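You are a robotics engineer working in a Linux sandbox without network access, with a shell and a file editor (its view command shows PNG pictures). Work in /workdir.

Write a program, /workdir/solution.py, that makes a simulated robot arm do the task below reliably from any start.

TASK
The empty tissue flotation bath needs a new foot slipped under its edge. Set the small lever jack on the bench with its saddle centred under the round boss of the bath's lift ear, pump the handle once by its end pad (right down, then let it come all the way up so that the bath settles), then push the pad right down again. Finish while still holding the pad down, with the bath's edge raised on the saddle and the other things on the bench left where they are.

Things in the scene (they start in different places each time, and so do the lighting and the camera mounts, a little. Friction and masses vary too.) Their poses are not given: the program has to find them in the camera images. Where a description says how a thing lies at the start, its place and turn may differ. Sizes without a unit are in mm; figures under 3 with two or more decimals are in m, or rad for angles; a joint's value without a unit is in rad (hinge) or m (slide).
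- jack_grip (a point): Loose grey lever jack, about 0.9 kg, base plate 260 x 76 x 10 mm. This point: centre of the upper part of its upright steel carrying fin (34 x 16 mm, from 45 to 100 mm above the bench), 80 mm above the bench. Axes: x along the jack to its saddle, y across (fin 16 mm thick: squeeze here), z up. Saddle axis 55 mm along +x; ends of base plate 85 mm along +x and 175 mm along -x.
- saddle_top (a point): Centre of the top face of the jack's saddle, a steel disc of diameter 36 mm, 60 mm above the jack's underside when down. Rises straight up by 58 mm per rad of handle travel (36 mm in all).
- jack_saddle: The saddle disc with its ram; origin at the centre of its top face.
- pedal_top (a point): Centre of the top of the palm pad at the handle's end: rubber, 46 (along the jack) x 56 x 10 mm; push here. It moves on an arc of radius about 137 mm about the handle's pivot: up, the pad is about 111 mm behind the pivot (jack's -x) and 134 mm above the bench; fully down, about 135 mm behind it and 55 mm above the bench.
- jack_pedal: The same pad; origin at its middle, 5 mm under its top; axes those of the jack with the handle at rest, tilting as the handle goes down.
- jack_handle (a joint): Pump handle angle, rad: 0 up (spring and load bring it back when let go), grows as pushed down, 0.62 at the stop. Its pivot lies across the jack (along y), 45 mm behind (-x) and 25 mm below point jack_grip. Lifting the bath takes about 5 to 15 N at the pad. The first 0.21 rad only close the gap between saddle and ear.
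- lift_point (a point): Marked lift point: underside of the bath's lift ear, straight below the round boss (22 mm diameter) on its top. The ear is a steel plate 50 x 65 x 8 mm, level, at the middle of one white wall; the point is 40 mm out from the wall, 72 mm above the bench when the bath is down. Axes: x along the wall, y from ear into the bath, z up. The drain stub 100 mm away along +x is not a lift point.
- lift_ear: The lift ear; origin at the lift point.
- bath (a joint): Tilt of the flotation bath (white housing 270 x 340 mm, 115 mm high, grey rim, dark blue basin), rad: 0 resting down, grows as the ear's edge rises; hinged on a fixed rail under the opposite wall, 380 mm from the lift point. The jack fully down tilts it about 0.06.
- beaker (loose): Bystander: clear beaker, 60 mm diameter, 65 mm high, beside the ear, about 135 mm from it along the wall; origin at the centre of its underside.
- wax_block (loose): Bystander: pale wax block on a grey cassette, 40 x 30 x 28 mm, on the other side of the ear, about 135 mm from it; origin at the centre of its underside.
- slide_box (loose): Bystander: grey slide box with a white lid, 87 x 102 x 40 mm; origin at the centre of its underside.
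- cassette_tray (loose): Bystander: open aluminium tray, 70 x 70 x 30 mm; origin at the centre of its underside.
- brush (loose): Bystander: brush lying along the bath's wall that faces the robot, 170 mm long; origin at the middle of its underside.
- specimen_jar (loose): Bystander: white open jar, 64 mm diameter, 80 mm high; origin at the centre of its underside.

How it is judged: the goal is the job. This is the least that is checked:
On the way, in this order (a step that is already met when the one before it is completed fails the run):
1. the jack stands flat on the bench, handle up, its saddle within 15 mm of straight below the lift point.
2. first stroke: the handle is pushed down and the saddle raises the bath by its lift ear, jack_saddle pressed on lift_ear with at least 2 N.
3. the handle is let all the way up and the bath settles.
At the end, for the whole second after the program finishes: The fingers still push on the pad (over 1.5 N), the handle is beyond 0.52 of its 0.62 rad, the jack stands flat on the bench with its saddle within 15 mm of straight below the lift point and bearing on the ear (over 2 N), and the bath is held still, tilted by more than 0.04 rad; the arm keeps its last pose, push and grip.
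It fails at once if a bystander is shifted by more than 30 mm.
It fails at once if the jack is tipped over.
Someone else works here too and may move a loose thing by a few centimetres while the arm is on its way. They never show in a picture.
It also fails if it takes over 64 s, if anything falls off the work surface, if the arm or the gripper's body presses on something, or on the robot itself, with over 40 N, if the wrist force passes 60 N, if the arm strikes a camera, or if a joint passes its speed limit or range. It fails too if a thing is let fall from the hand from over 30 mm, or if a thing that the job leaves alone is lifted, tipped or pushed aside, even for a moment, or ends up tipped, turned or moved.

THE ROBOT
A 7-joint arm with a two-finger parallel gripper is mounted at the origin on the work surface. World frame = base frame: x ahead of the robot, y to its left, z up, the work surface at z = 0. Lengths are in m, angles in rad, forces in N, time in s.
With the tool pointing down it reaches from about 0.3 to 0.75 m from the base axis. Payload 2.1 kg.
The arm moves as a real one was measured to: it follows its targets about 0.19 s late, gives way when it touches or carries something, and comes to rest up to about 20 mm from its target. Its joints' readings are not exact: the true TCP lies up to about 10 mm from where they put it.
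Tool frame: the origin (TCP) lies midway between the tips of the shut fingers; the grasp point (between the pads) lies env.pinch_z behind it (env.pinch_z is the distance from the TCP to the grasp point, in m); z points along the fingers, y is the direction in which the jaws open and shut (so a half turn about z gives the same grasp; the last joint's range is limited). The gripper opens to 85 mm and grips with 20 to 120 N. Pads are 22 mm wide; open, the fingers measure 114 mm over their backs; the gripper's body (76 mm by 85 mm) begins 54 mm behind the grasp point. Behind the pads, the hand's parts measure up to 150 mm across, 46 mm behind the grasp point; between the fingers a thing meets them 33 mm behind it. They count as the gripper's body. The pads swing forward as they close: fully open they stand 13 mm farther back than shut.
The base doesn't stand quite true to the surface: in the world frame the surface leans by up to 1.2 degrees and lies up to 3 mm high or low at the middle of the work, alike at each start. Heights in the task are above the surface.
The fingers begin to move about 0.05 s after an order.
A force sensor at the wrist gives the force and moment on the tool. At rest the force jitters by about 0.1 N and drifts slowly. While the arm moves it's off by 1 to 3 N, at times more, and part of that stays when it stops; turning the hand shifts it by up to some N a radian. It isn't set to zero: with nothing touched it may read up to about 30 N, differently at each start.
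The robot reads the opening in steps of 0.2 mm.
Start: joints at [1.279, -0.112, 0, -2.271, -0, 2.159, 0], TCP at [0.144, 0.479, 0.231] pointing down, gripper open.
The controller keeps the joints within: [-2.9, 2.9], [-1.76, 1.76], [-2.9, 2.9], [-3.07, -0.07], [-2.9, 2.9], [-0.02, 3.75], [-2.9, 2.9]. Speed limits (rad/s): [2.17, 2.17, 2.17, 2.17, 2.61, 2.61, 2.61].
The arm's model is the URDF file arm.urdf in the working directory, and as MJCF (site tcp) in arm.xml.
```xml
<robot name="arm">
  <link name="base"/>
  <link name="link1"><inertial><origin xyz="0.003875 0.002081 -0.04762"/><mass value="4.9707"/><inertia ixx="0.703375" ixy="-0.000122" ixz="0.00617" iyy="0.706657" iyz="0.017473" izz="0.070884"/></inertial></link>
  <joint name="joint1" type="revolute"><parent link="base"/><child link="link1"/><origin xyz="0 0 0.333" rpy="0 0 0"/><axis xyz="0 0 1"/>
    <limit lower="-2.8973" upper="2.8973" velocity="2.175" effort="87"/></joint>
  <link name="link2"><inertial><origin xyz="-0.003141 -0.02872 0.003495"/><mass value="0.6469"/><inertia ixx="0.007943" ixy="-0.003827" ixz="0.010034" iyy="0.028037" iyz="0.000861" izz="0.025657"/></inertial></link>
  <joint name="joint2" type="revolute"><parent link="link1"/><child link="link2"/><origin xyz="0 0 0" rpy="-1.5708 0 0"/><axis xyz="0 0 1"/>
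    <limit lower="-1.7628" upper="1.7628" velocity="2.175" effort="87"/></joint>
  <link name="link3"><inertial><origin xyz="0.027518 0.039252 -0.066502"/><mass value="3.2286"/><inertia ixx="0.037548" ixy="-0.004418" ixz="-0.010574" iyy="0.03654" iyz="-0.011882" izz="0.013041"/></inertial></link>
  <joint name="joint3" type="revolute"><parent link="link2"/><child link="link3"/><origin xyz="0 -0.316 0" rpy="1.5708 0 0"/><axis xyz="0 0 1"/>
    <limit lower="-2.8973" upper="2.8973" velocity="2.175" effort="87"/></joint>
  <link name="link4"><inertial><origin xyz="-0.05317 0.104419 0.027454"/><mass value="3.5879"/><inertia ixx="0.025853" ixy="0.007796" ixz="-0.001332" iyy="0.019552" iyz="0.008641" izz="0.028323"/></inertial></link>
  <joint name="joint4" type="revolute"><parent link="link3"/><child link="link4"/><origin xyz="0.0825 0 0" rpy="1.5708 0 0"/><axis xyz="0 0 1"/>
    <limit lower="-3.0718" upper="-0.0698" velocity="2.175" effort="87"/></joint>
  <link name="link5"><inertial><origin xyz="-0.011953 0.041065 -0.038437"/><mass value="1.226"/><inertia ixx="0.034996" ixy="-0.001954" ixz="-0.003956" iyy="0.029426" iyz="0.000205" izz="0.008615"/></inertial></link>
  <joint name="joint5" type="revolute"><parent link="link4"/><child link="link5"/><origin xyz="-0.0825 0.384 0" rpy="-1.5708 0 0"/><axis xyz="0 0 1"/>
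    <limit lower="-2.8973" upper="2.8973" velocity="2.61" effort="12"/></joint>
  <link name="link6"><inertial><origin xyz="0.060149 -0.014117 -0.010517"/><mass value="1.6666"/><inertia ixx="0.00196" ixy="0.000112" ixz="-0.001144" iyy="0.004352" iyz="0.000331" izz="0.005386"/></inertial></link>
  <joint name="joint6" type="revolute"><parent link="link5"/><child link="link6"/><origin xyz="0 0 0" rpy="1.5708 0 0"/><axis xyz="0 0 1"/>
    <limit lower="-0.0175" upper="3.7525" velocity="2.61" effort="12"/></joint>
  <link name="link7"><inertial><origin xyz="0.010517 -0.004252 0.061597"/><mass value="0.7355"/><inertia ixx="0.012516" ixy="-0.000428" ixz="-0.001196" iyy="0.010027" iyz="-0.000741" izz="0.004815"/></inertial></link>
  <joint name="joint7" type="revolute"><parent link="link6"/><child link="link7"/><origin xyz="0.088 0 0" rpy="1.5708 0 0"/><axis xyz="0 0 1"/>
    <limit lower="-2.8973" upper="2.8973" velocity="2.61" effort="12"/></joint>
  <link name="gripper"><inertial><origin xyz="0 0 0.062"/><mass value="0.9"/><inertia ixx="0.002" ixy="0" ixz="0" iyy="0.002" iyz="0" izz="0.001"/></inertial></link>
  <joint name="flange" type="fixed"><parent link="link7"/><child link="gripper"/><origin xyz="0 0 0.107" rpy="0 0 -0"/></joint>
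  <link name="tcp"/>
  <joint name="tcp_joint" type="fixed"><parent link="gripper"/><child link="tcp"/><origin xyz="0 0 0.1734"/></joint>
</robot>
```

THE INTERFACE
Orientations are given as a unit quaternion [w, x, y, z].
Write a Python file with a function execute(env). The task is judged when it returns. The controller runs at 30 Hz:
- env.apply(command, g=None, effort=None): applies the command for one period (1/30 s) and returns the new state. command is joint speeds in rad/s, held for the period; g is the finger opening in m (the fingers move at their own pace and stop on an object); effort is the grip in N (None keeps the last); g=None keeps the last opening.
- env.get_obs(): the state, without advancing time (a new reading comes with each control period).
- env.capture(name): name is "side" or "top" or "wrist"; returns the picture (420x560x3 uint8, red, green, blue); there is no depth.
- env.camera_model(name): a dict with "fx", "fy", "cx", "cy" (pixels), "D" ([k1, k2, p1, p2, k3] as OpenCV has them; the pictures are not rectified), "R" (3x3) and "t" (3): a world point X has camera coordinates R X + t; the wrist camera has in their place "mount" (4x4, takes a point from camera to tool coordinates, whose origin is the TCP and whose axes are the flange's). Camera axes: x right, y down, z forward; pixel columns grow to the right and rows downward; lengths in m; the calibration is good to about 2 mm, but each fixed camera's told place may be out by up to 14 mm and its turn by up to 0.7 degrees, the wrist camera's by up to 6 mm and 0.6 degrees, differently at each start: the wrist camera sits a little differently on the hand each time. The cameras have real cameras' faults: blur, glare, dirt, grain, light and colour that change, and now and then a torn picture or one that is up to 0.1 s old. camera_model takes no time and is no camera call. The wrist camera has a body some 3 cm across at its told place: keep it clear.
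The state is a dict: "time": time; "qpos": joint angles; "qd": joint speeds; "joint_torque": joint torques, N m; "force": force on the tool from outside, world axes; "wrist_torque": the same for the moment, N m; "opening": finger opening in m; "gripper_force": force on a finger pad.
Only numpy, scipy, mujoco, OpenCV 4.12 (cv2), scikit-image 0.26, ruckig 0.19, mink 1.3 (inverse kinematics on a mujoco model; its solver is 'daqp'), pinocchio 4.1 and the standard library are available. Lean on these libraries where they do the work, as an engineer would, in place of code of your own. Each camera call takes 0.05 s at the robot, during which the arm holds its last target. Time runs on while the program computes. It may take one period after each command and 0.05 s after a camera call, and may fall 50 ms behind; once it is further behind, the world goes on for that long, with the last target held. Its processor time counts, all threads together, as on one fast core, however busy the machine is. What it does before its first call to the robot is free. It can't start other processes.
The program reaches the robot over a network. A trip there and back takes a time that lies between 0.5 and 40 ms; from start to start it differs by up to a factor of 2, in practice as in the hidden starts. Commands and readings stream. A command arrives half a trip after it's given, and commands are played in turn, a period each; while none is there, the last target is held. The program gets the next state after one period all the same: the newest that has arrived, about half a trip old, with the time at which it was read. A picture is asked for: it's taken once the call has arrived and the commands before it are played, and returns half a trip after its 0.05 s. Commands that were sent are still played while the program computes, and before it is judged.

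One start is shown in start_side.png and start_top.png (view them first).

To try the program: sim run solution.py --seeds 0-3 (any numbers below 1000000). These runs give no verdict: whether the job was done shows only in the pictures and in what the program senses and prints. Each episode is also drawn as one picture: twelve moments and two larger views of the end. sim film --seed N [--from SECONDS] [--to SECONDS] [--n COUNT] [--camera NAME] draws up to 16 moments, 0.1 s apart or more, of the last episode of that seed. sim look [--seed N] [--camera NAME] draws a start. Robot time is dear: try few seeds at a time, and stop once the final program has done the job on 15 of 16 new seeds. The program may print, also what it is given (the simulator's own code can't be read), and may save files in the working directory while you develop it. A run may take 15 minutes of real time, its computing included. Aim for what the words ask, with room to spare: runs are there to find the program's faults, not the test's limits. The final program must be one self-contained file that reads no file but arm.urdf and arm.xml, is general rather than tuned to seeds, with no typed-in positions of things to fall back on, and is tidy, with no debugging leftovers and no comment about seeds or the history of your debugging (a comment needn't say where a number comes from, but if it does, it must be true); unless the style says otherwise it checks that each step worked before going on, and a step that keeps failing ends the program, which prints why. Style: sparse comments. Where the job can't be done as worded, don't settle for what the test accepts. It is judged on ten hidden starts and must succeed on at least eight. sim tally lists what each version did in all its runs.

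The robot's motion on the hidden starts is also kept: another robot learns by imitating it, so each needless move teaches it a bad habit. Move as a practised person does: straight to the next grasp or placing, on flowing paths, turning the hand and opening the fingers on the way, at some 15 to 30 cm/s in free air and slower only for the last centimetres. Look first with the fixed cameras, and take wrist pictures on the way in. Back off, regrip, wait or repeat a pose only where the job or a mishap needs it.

View /workdir/start_side.png

View /workdir/start_top.png

```bash
cd /workdir; ls -la; cat arm.xml; sim --help; nproc; which python python3
```

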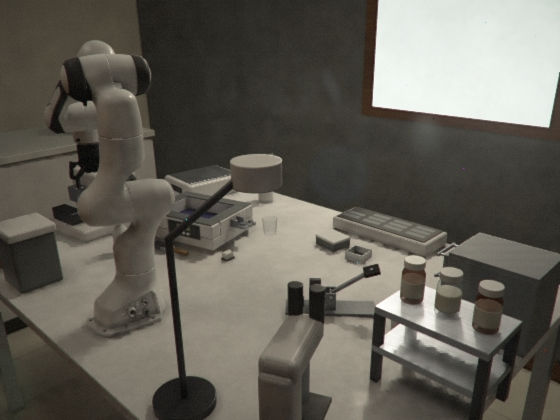

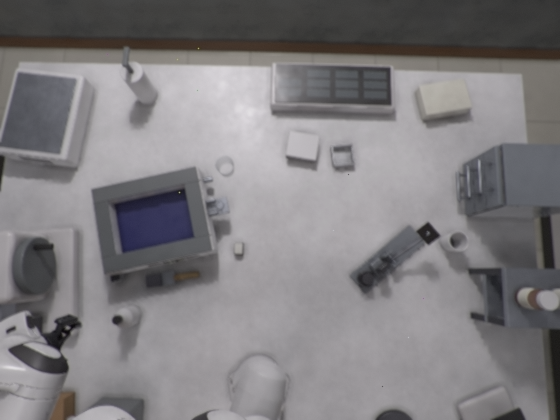

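```text
total 556
drwxr-xr-x  3 agent agent   4096 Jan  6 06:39 .
drwxr-xr-x 23 root  root    4096 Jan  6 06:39 ..
-rw-r--r--  1 agent agent   3563 Jan  1  1970 arm.urdf
-rw-r--r--  1 agent agent   2533 Jan  1  1970 arm.xml
drwxr-xr-x  2 agent agent   4096 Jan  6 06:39 pics
-rw-r--r--  1 agent agent 318358 Jan  1  1970 start_side.png
-rw-r--r--  1 agent agent 229165 Jan  1  1970 start_top.png
<mujoco model="arm">
  <compiler angle="radian" eulerseq="XYZ"/>
  <worldbody>
    <body name="link1" pos="0 0 0.333" euler="0 0 0">
      <joint name="joint1" axis="0 0 1" range="-2.8973 2.8973" armature="0.159"/>
      <inertial pos="0.003875 0.002081 -0.04762" mass="4.9707" fullinertia="0.703375 0.706657 0.070884 -0.000122 0.00617 0.017473"/>
      <body name="link2" pos="0 0 0" euler="-1.5708 0 0">
        <joint name="joint2" axis="0 0 1" range="-1.7628 1.7628" armature="0.119"/>
        <inertial pos="-0.003141 -0.02872 0.003495" mass="0.6469" fullinertia="0.007943 0.028037 0.025657 -0.003827 0.010034 0.000861"/>
        <body name="link3" pos="0 -0.316 0" euler="1.5708 0 0">
          <joint name="joint3" axis="0 0 1" range="-2.8973 2.8973" armature="0.101"/>
          <inertial pos="0.027518 0.039252 -0.066502" mass="3.2286" fullinertia="0.037548 0.03654 0.013041 -0.004418 -0.010574 -0.011882"/>
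          <body name="link4" pos="0.0825 0 0" euler="1.5708 0 0">
            <joint name="joint4" axis="0 0 1" range="-3.0718 -0.0698" armature="0.0946"/>
            <inertial pos="-0.05317 0.104419 0.027454" mass="3.5879" fullinertia="0.025853 0.019552 0.028323 0.007796 -0.001332 0.008641"/>
            <body name="link5" pos="-0.0825 0.384 0" euler="-1.5708 0 0">
              <joint name="joint5" axis="0 0 1" range="-2.8973 2.8973" armature="0.0529"/>
              <inertial pos="-0.011953 0.041065 -0.038437" mass="1.226" fullinertia="0.034996 0.029426 0.008615 -0.001954 -0.003956 0.000205"/>
              <body name="link6" pos="0 0 0" euler="1.5708 0 0">
                <joint name="joint6" axis="0 0 1" range="-0.0175 3.7525" armature="0.0323"/>
                <inertial pos="0.060149 -0.014117 -0.010517" mass="1.6666" fullinertia="0.00196 0.004352 0.005386 0.000112 -0.001144 0.000331"/>
                <body name="link7" pos="0.088 0 0" euler="1.5708 0 0">
                  <joint name="joint7" axis="0 0 1" range="-2.8973 2.8973" armature="0.027"/>
                  <inertial pos="0.010517 -0.004252 0.061597" mass="0.7355" fullinertia="0.012516 0.010027 0.004815 -0.000428 -0.001196 -0.000741"/>
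                  <body name="gripper" pos="0 0 0.107" euler="0 0 -0">
                    <inertial pos="0 0 0.062" mass="0.9" diaginertia="0.002 0.002 0.001"/>
                    <site name="tcp" pos="0 0 0.1734"/>
                  </body>
                </body>
              </body>
            </body>
          </body>
        </body>
      </body>
    </body>
  </worldbody>
</mujoco>usage: sim [-h] {run,look,film,tally} ...

positional arguments:
  {run,look,film,tally}

options:
  -h, --help            show this help message and exit
4
/bin/python
/bin/python3
```

```bash
cd /workdir; for c in run look film tally; do sim $c --help; done; ls pics; sim look --seed 1 --camera top; sim look --seed 1 --camera wrist; ls pics
```

```text
usage: sim run [-h] [--seeds SEEDS] [--film] program

positional arguments:
  program

options:
  -h, --help     show this help message and exit
  --seeds SEEDS
  --film
usage: sim look [-h] [--seed SEED] [--camera CAMERA]

options:
  -h, --help       show this help message and exit
  --seed SEED
  --camera CAMERA
usage: sim film [-h] [--seed SEED] [--from START] [--to STOP] [--n N]
                [--camera CAMERA]

options:
  -h, --help       show this help message and exit
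  --seed SEED
  --from START
  --to STOP
  --n N
  --camera CAMERA
usage: sim tally [-h] [program]

positional arguments:
  program

options:
  -h, --help  show this help message and exit
picture: /workdir/pics/look_1.png
picture: /workdir/pics/look_2.png
look_1.png
look_2.png
```

View /workdir/pics/look_1.png

View /workdir/pics/look_2.png

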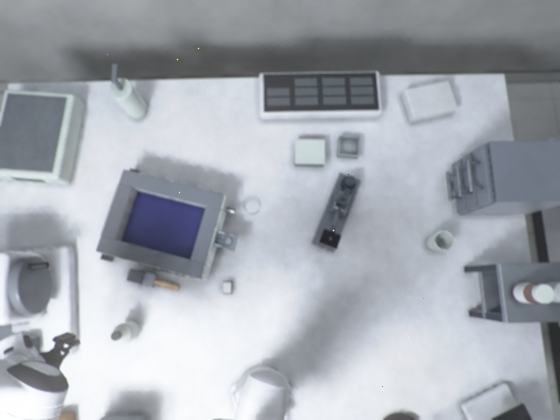

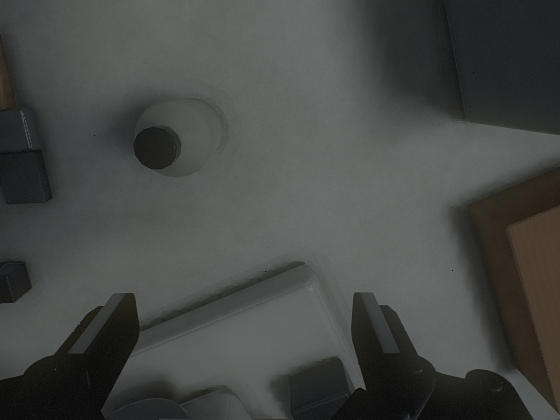

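```bash
cd /workdir; mkdir -p data; cat > probe0.py <<'E'
import numpy as np, pickle, time, os
def execute(env):
    d={}
    for c in ('top','side','wrist'):
        d[c]=[env.capture(c) for _ in range(3)]
        d['m_'+c]=env.camera_model(c)
    d['obs']=env.get_obs()
    print(env.pinch_z, d['obs'], d['m_top'], d['m_side'], d['m_wrist'], [a for a in dir(env) if a[0]!='_'])
    pickle.dump(d,open('data/start_%d.pkl'%time.time_ns(),'wb'))
E
time sim run probe0.py --seeds 0-1; ls data pics
```

```text
seed 0: ran (1.96 s)
  peaks (forces smoothed over 0.04 s; joint_speed as a share of its limit): {'wrist_N': 0.05, 'joint_speed': 0.0}
  printed:
    0.0187 {'time': 0.65, 'qpos': array([ 1.27898498e+00, -1.06820029e-01, -2.04936275e-06, -2.27542454e+00,
           -5.19974075e-06,  2.15893192e+00, -1.02371183e-05]), 'qd': array([-0.0012697 ,  0.00084321, -0.00034034,  0.00067433,  0.00022387,
           -0.00076034,  0.00047765]), 'joint_torque': array([  0.16945644, -27.5156482 ,   0.02965514,  23.48861326,
             0.58398971,   2.74565269,   0.02920059]), 'force': array([  3.42076031,   6.46732896, -10.79798083]), 'wrist_torque': array([ 0.15470986, -0.22016088, -0.06873252]), 'gripper_force': 0.0, 'opening': 0.085332} {'fx': 381.72749999999996, 'fy': 380.73875, 'cx': 271.27500000000003, 'cy': 211.62625, 'D': array([-0.05142,  0.05377, -0.00019,  0.00067, -0.01749]), 'R': array([[-0.01298092, -0.99990748, -0.00406655],
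           [-0.98437665,  0.01349328, -0.17555782],
           [ 0.17559645,  0.00172411, -0.98446072]]), 't': array([-0.04308385,  0.54928837,  1.15136582])} {'fx': 517.8833333333333, 'fy': 517.8833333333333, 'cx': 274.71666666666664, 'cy': 230.14999999999998, 'D': array([0.0107, 0.    , 0.    , 0.    , 0.    ]), 'R': array([[ 0.70867669, -0.70551994,  0.00435535],
           [-0.25955257, -0.26644419, -0.92824563],
           [ 0.65605626,  0.6566956 , -0.3719423 ]]), 't': array([-0.41115391,  0.21085059,  1.53959556])} {'fx': 378.91875, 'fy': 378.41125, 'cx': 277.53125, 'cy': 210.34875, 'D': array([-0.05217,  0.05894,  0.00016,  0.00083, -0.01939]), 'mount': array([[ 2.08853169e-04,  9.44912917e-01,  3.27321761e-01,
            -8.45681422e-02],
           [-9.99999006e-01, -2.58990757e-04,  1.38572111e-03,
            -9.54224655e-03],
           [ 1.39415909e-03, -3.27321725e-01,  9.44911924e-01,
            -1.41915502e-01],
           [ 0.00000000e+00,  0.00000000e+00,  0.00000000e+00,
             1.00000000e+00]])} ['IKError', 'apply', 'camera_model', 'capture', 'get_obs', 'pinch_z']
seed 1: ran (1.97 s)
  peaks (forces smoothed over 0.04 s; joint_speed as a share of its limit): {'wrist_N': 0.05, 'joint_speed': 0.0}
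  printed:
    0.0187 {'time': 0.6667, 'qpos': array([ 1.27900706e+00, -1.06814394e-01,  3.59473825e-07, -2.27541431e+00,
            1.11444856e-05,  2.15893410e+00,  2.35670376e-07]), 'qd': array([-2.68323906e-04, -5.39684414e-05, -9.30007263e-04,  1.22414312e-04,
            1.54626659e-03,  1.76648321e-03, -8.19329081e-04]), 'joint_torque': array([ 1.30229273e-01, -2.75066654e+01,  1.31322465e-02,  2.34991134e+01,
            5.86121636e-01,  2.74734327e+00,  4.24431221e-02]), 'force': array([ 0.80760026, -6.20006424, -2.79884477]), 'wrist_torque': array([-0.07282968,  0.01019682, -0.08678202]), 'gripper_force': 0.0, 'opening': 0.085332} {'fx': 381.72749999999996, 'fy': 380.73875, 'cx': 271.27500000000003, 'cy': 211.62625, 'D': array([-0.05142,  0.05377, -0.00019,  0.00067, -0.01749]), 'R': array([[-0.01950935, -0.99969935, -0.01485227],
           [-0.98260322,  0.02191559, -0.1844197 ],
           [ 0.18468975,  0.01099598, -0.98273536]]), 't': array([-0.0144095 ,  0.53539436,  1.16591658])} {'fx': 517.8833333333333, 'fy': 517.8833333333333, 'cx': 274.71666666666664, 'cy': 230.14999999999998, 'D': array([0.0107, 0.    , 0.    , 0.    , 0.    ]), 'R': array([[ 0.69599515, -0.71763668, -0.0242558 ],
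           [-0.28921101, -0.24925025, -0.92424635],
           [ 0.65722731,  0.65028602, -0.38102539]]), 't': array([-0.40239606,  0.2270123 ,  1.53675938])} {'fx': 378.91875, 'fy': 378.41125, 'cx': 277.53125, 'cy': 210.34875, 'D': array([-0.05217,  0.05894,  0.00016,  0.00083, -0.01939]), 'mount': array([[ 2.08853169e-04,  9.44912917e-01,  3.27321761e-01,
            -8.45685433e-02],
           [-9.99999006e-01, -2.58990757e-04,  1.38572111e-03,
            -9.53812435e-03],
           [ 1.39415909e-03, -3.27321725e-01,  9.44911924e-01,
            -1.41915198e-01],
           [ 0.00000000e+00,  0.00000000e+00,  0.00000000e+00,
             1.00000000e+00]])} ['IKError', 'apply', 'camera_model', 'capture', 'get_obs', 'pinch_z']
2 run
data:
start_1799217593421926044.pkl
start_1799217595373017726.pkl

pics:
look_1.png
look_2.png

real	0m10.181s
user	0m0.047s
sys	0m0.016s
```

```bash
cd /workdir; mv data/start_1799217593421926044.pkl data/s0.pkl; mv data/start_1799217595373017726.pkl data/s1.pkl; sed -i '/print/d' probe0.py; for s in $(seq 2 15); do sim run probe0.py --seeds $s >/dev/null; mv data/start_*.pkl data/s$s.pkl; done
cat > v0.py <<'E'
import pickle,cv2,numpy as np
ims=[pickle.load(open(f'data/s{s}.pkl','rb'))['top'][0][60:340,60:500] for s in range(16)]
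cv2.imwrite('pics/a.png',np.vstack([np.hstack(ims[i*4:i*4+4]) for i in range(4)])[:,:,::-1])
ims=[pickle.load(open(f'data/s{s}.pkl','rb'))['side'][0][130:380,100:500] for s in range(16)]
cv2.imwrite('pics/b.png',np.vstack([np.hstack(ims[i*4:i*4+4]) for i in range(4)])[:,:,::-1])
E
python v0.py
```

View /workdir/pics/a.png

View /workdir/pics/b.png

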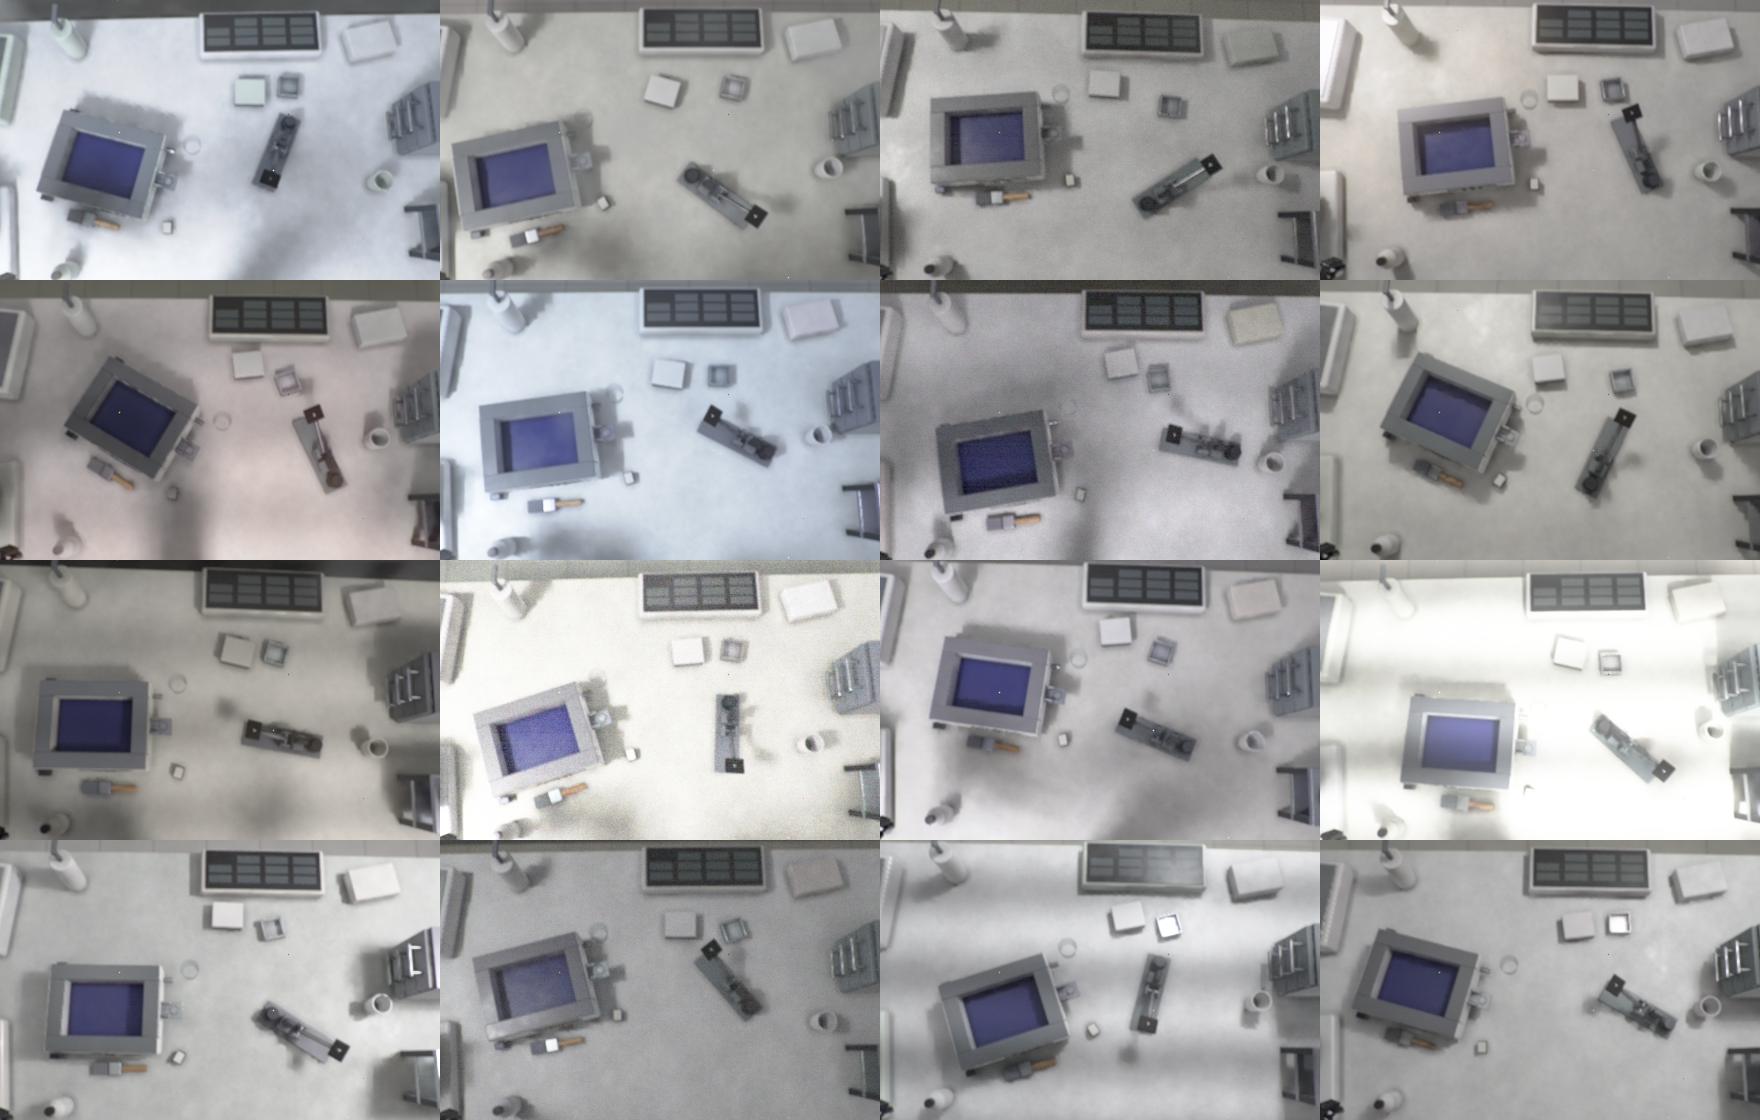

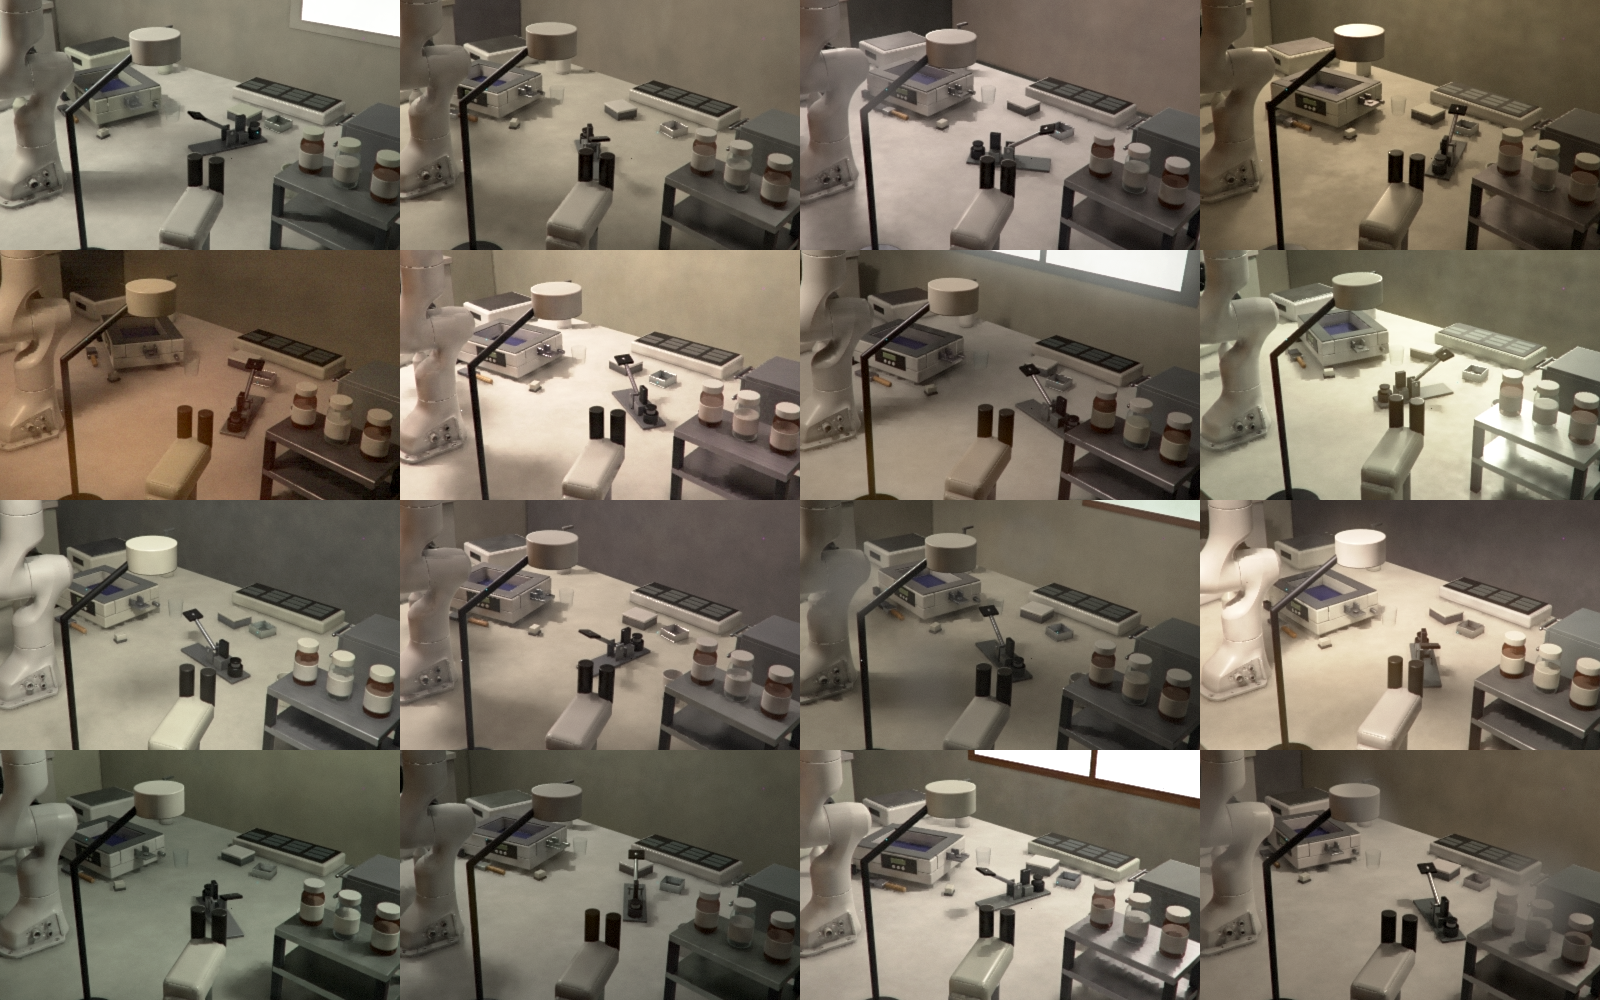

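```bash
cd /workdir; cat > v1.py <<'E'
import pickle,cv2,numpy as np
def rect(img,m,z,res=0.002):
    xs=np.arange(0.9,0.15,-res); ys=np.arange(0.7,-0.65,-res)
    X,Y=np.meshgrid(xs,ys,indexing='ij')
    P=np.stack([X,Y,np.full_like(X,z)],-1).reshape(-1,3)
    K=np.array([[m['fx'],0,m['cx']],[0,m['fy'],m['cy']],[0,0,1]])
    uv=cv2.projectPoints(P,cv2.Rodrigues(m['R'])[0],m['t'],K,m['D'])[0].reshape(*X.shape,2).astype('f4')
    o=cv2.remap(img,uv[...,0],uv[...,1],cv2.INTER_CUBIC)
    for x in np.arange(0.2,0.9,0.1):
        for y in np.arange(-0.6,0.7,0.1):
            cv2.circle(o,(int(round((0.7-y)/res)),int(round((0.9-x)/res))),1 if abs(y)>1e-6 and abs(x-.5)>1e-6 else 2,(255,0,0),-1)
    return o
ims=[]
for s in (1,2,4,6,9,12):
    d=pickle.load(open(f'data/s{s}.pkl','rb')); ims.append(rect(d['top'][0],d['m_top'],0.01))
cv2.imwrite('pics/a.png',np.vstack([np.hstack(ims[i*2:i*2+2]) for i in range(3)])[:,:,::-1])
E
python v1.py
```

View /workdir/pics/a.png

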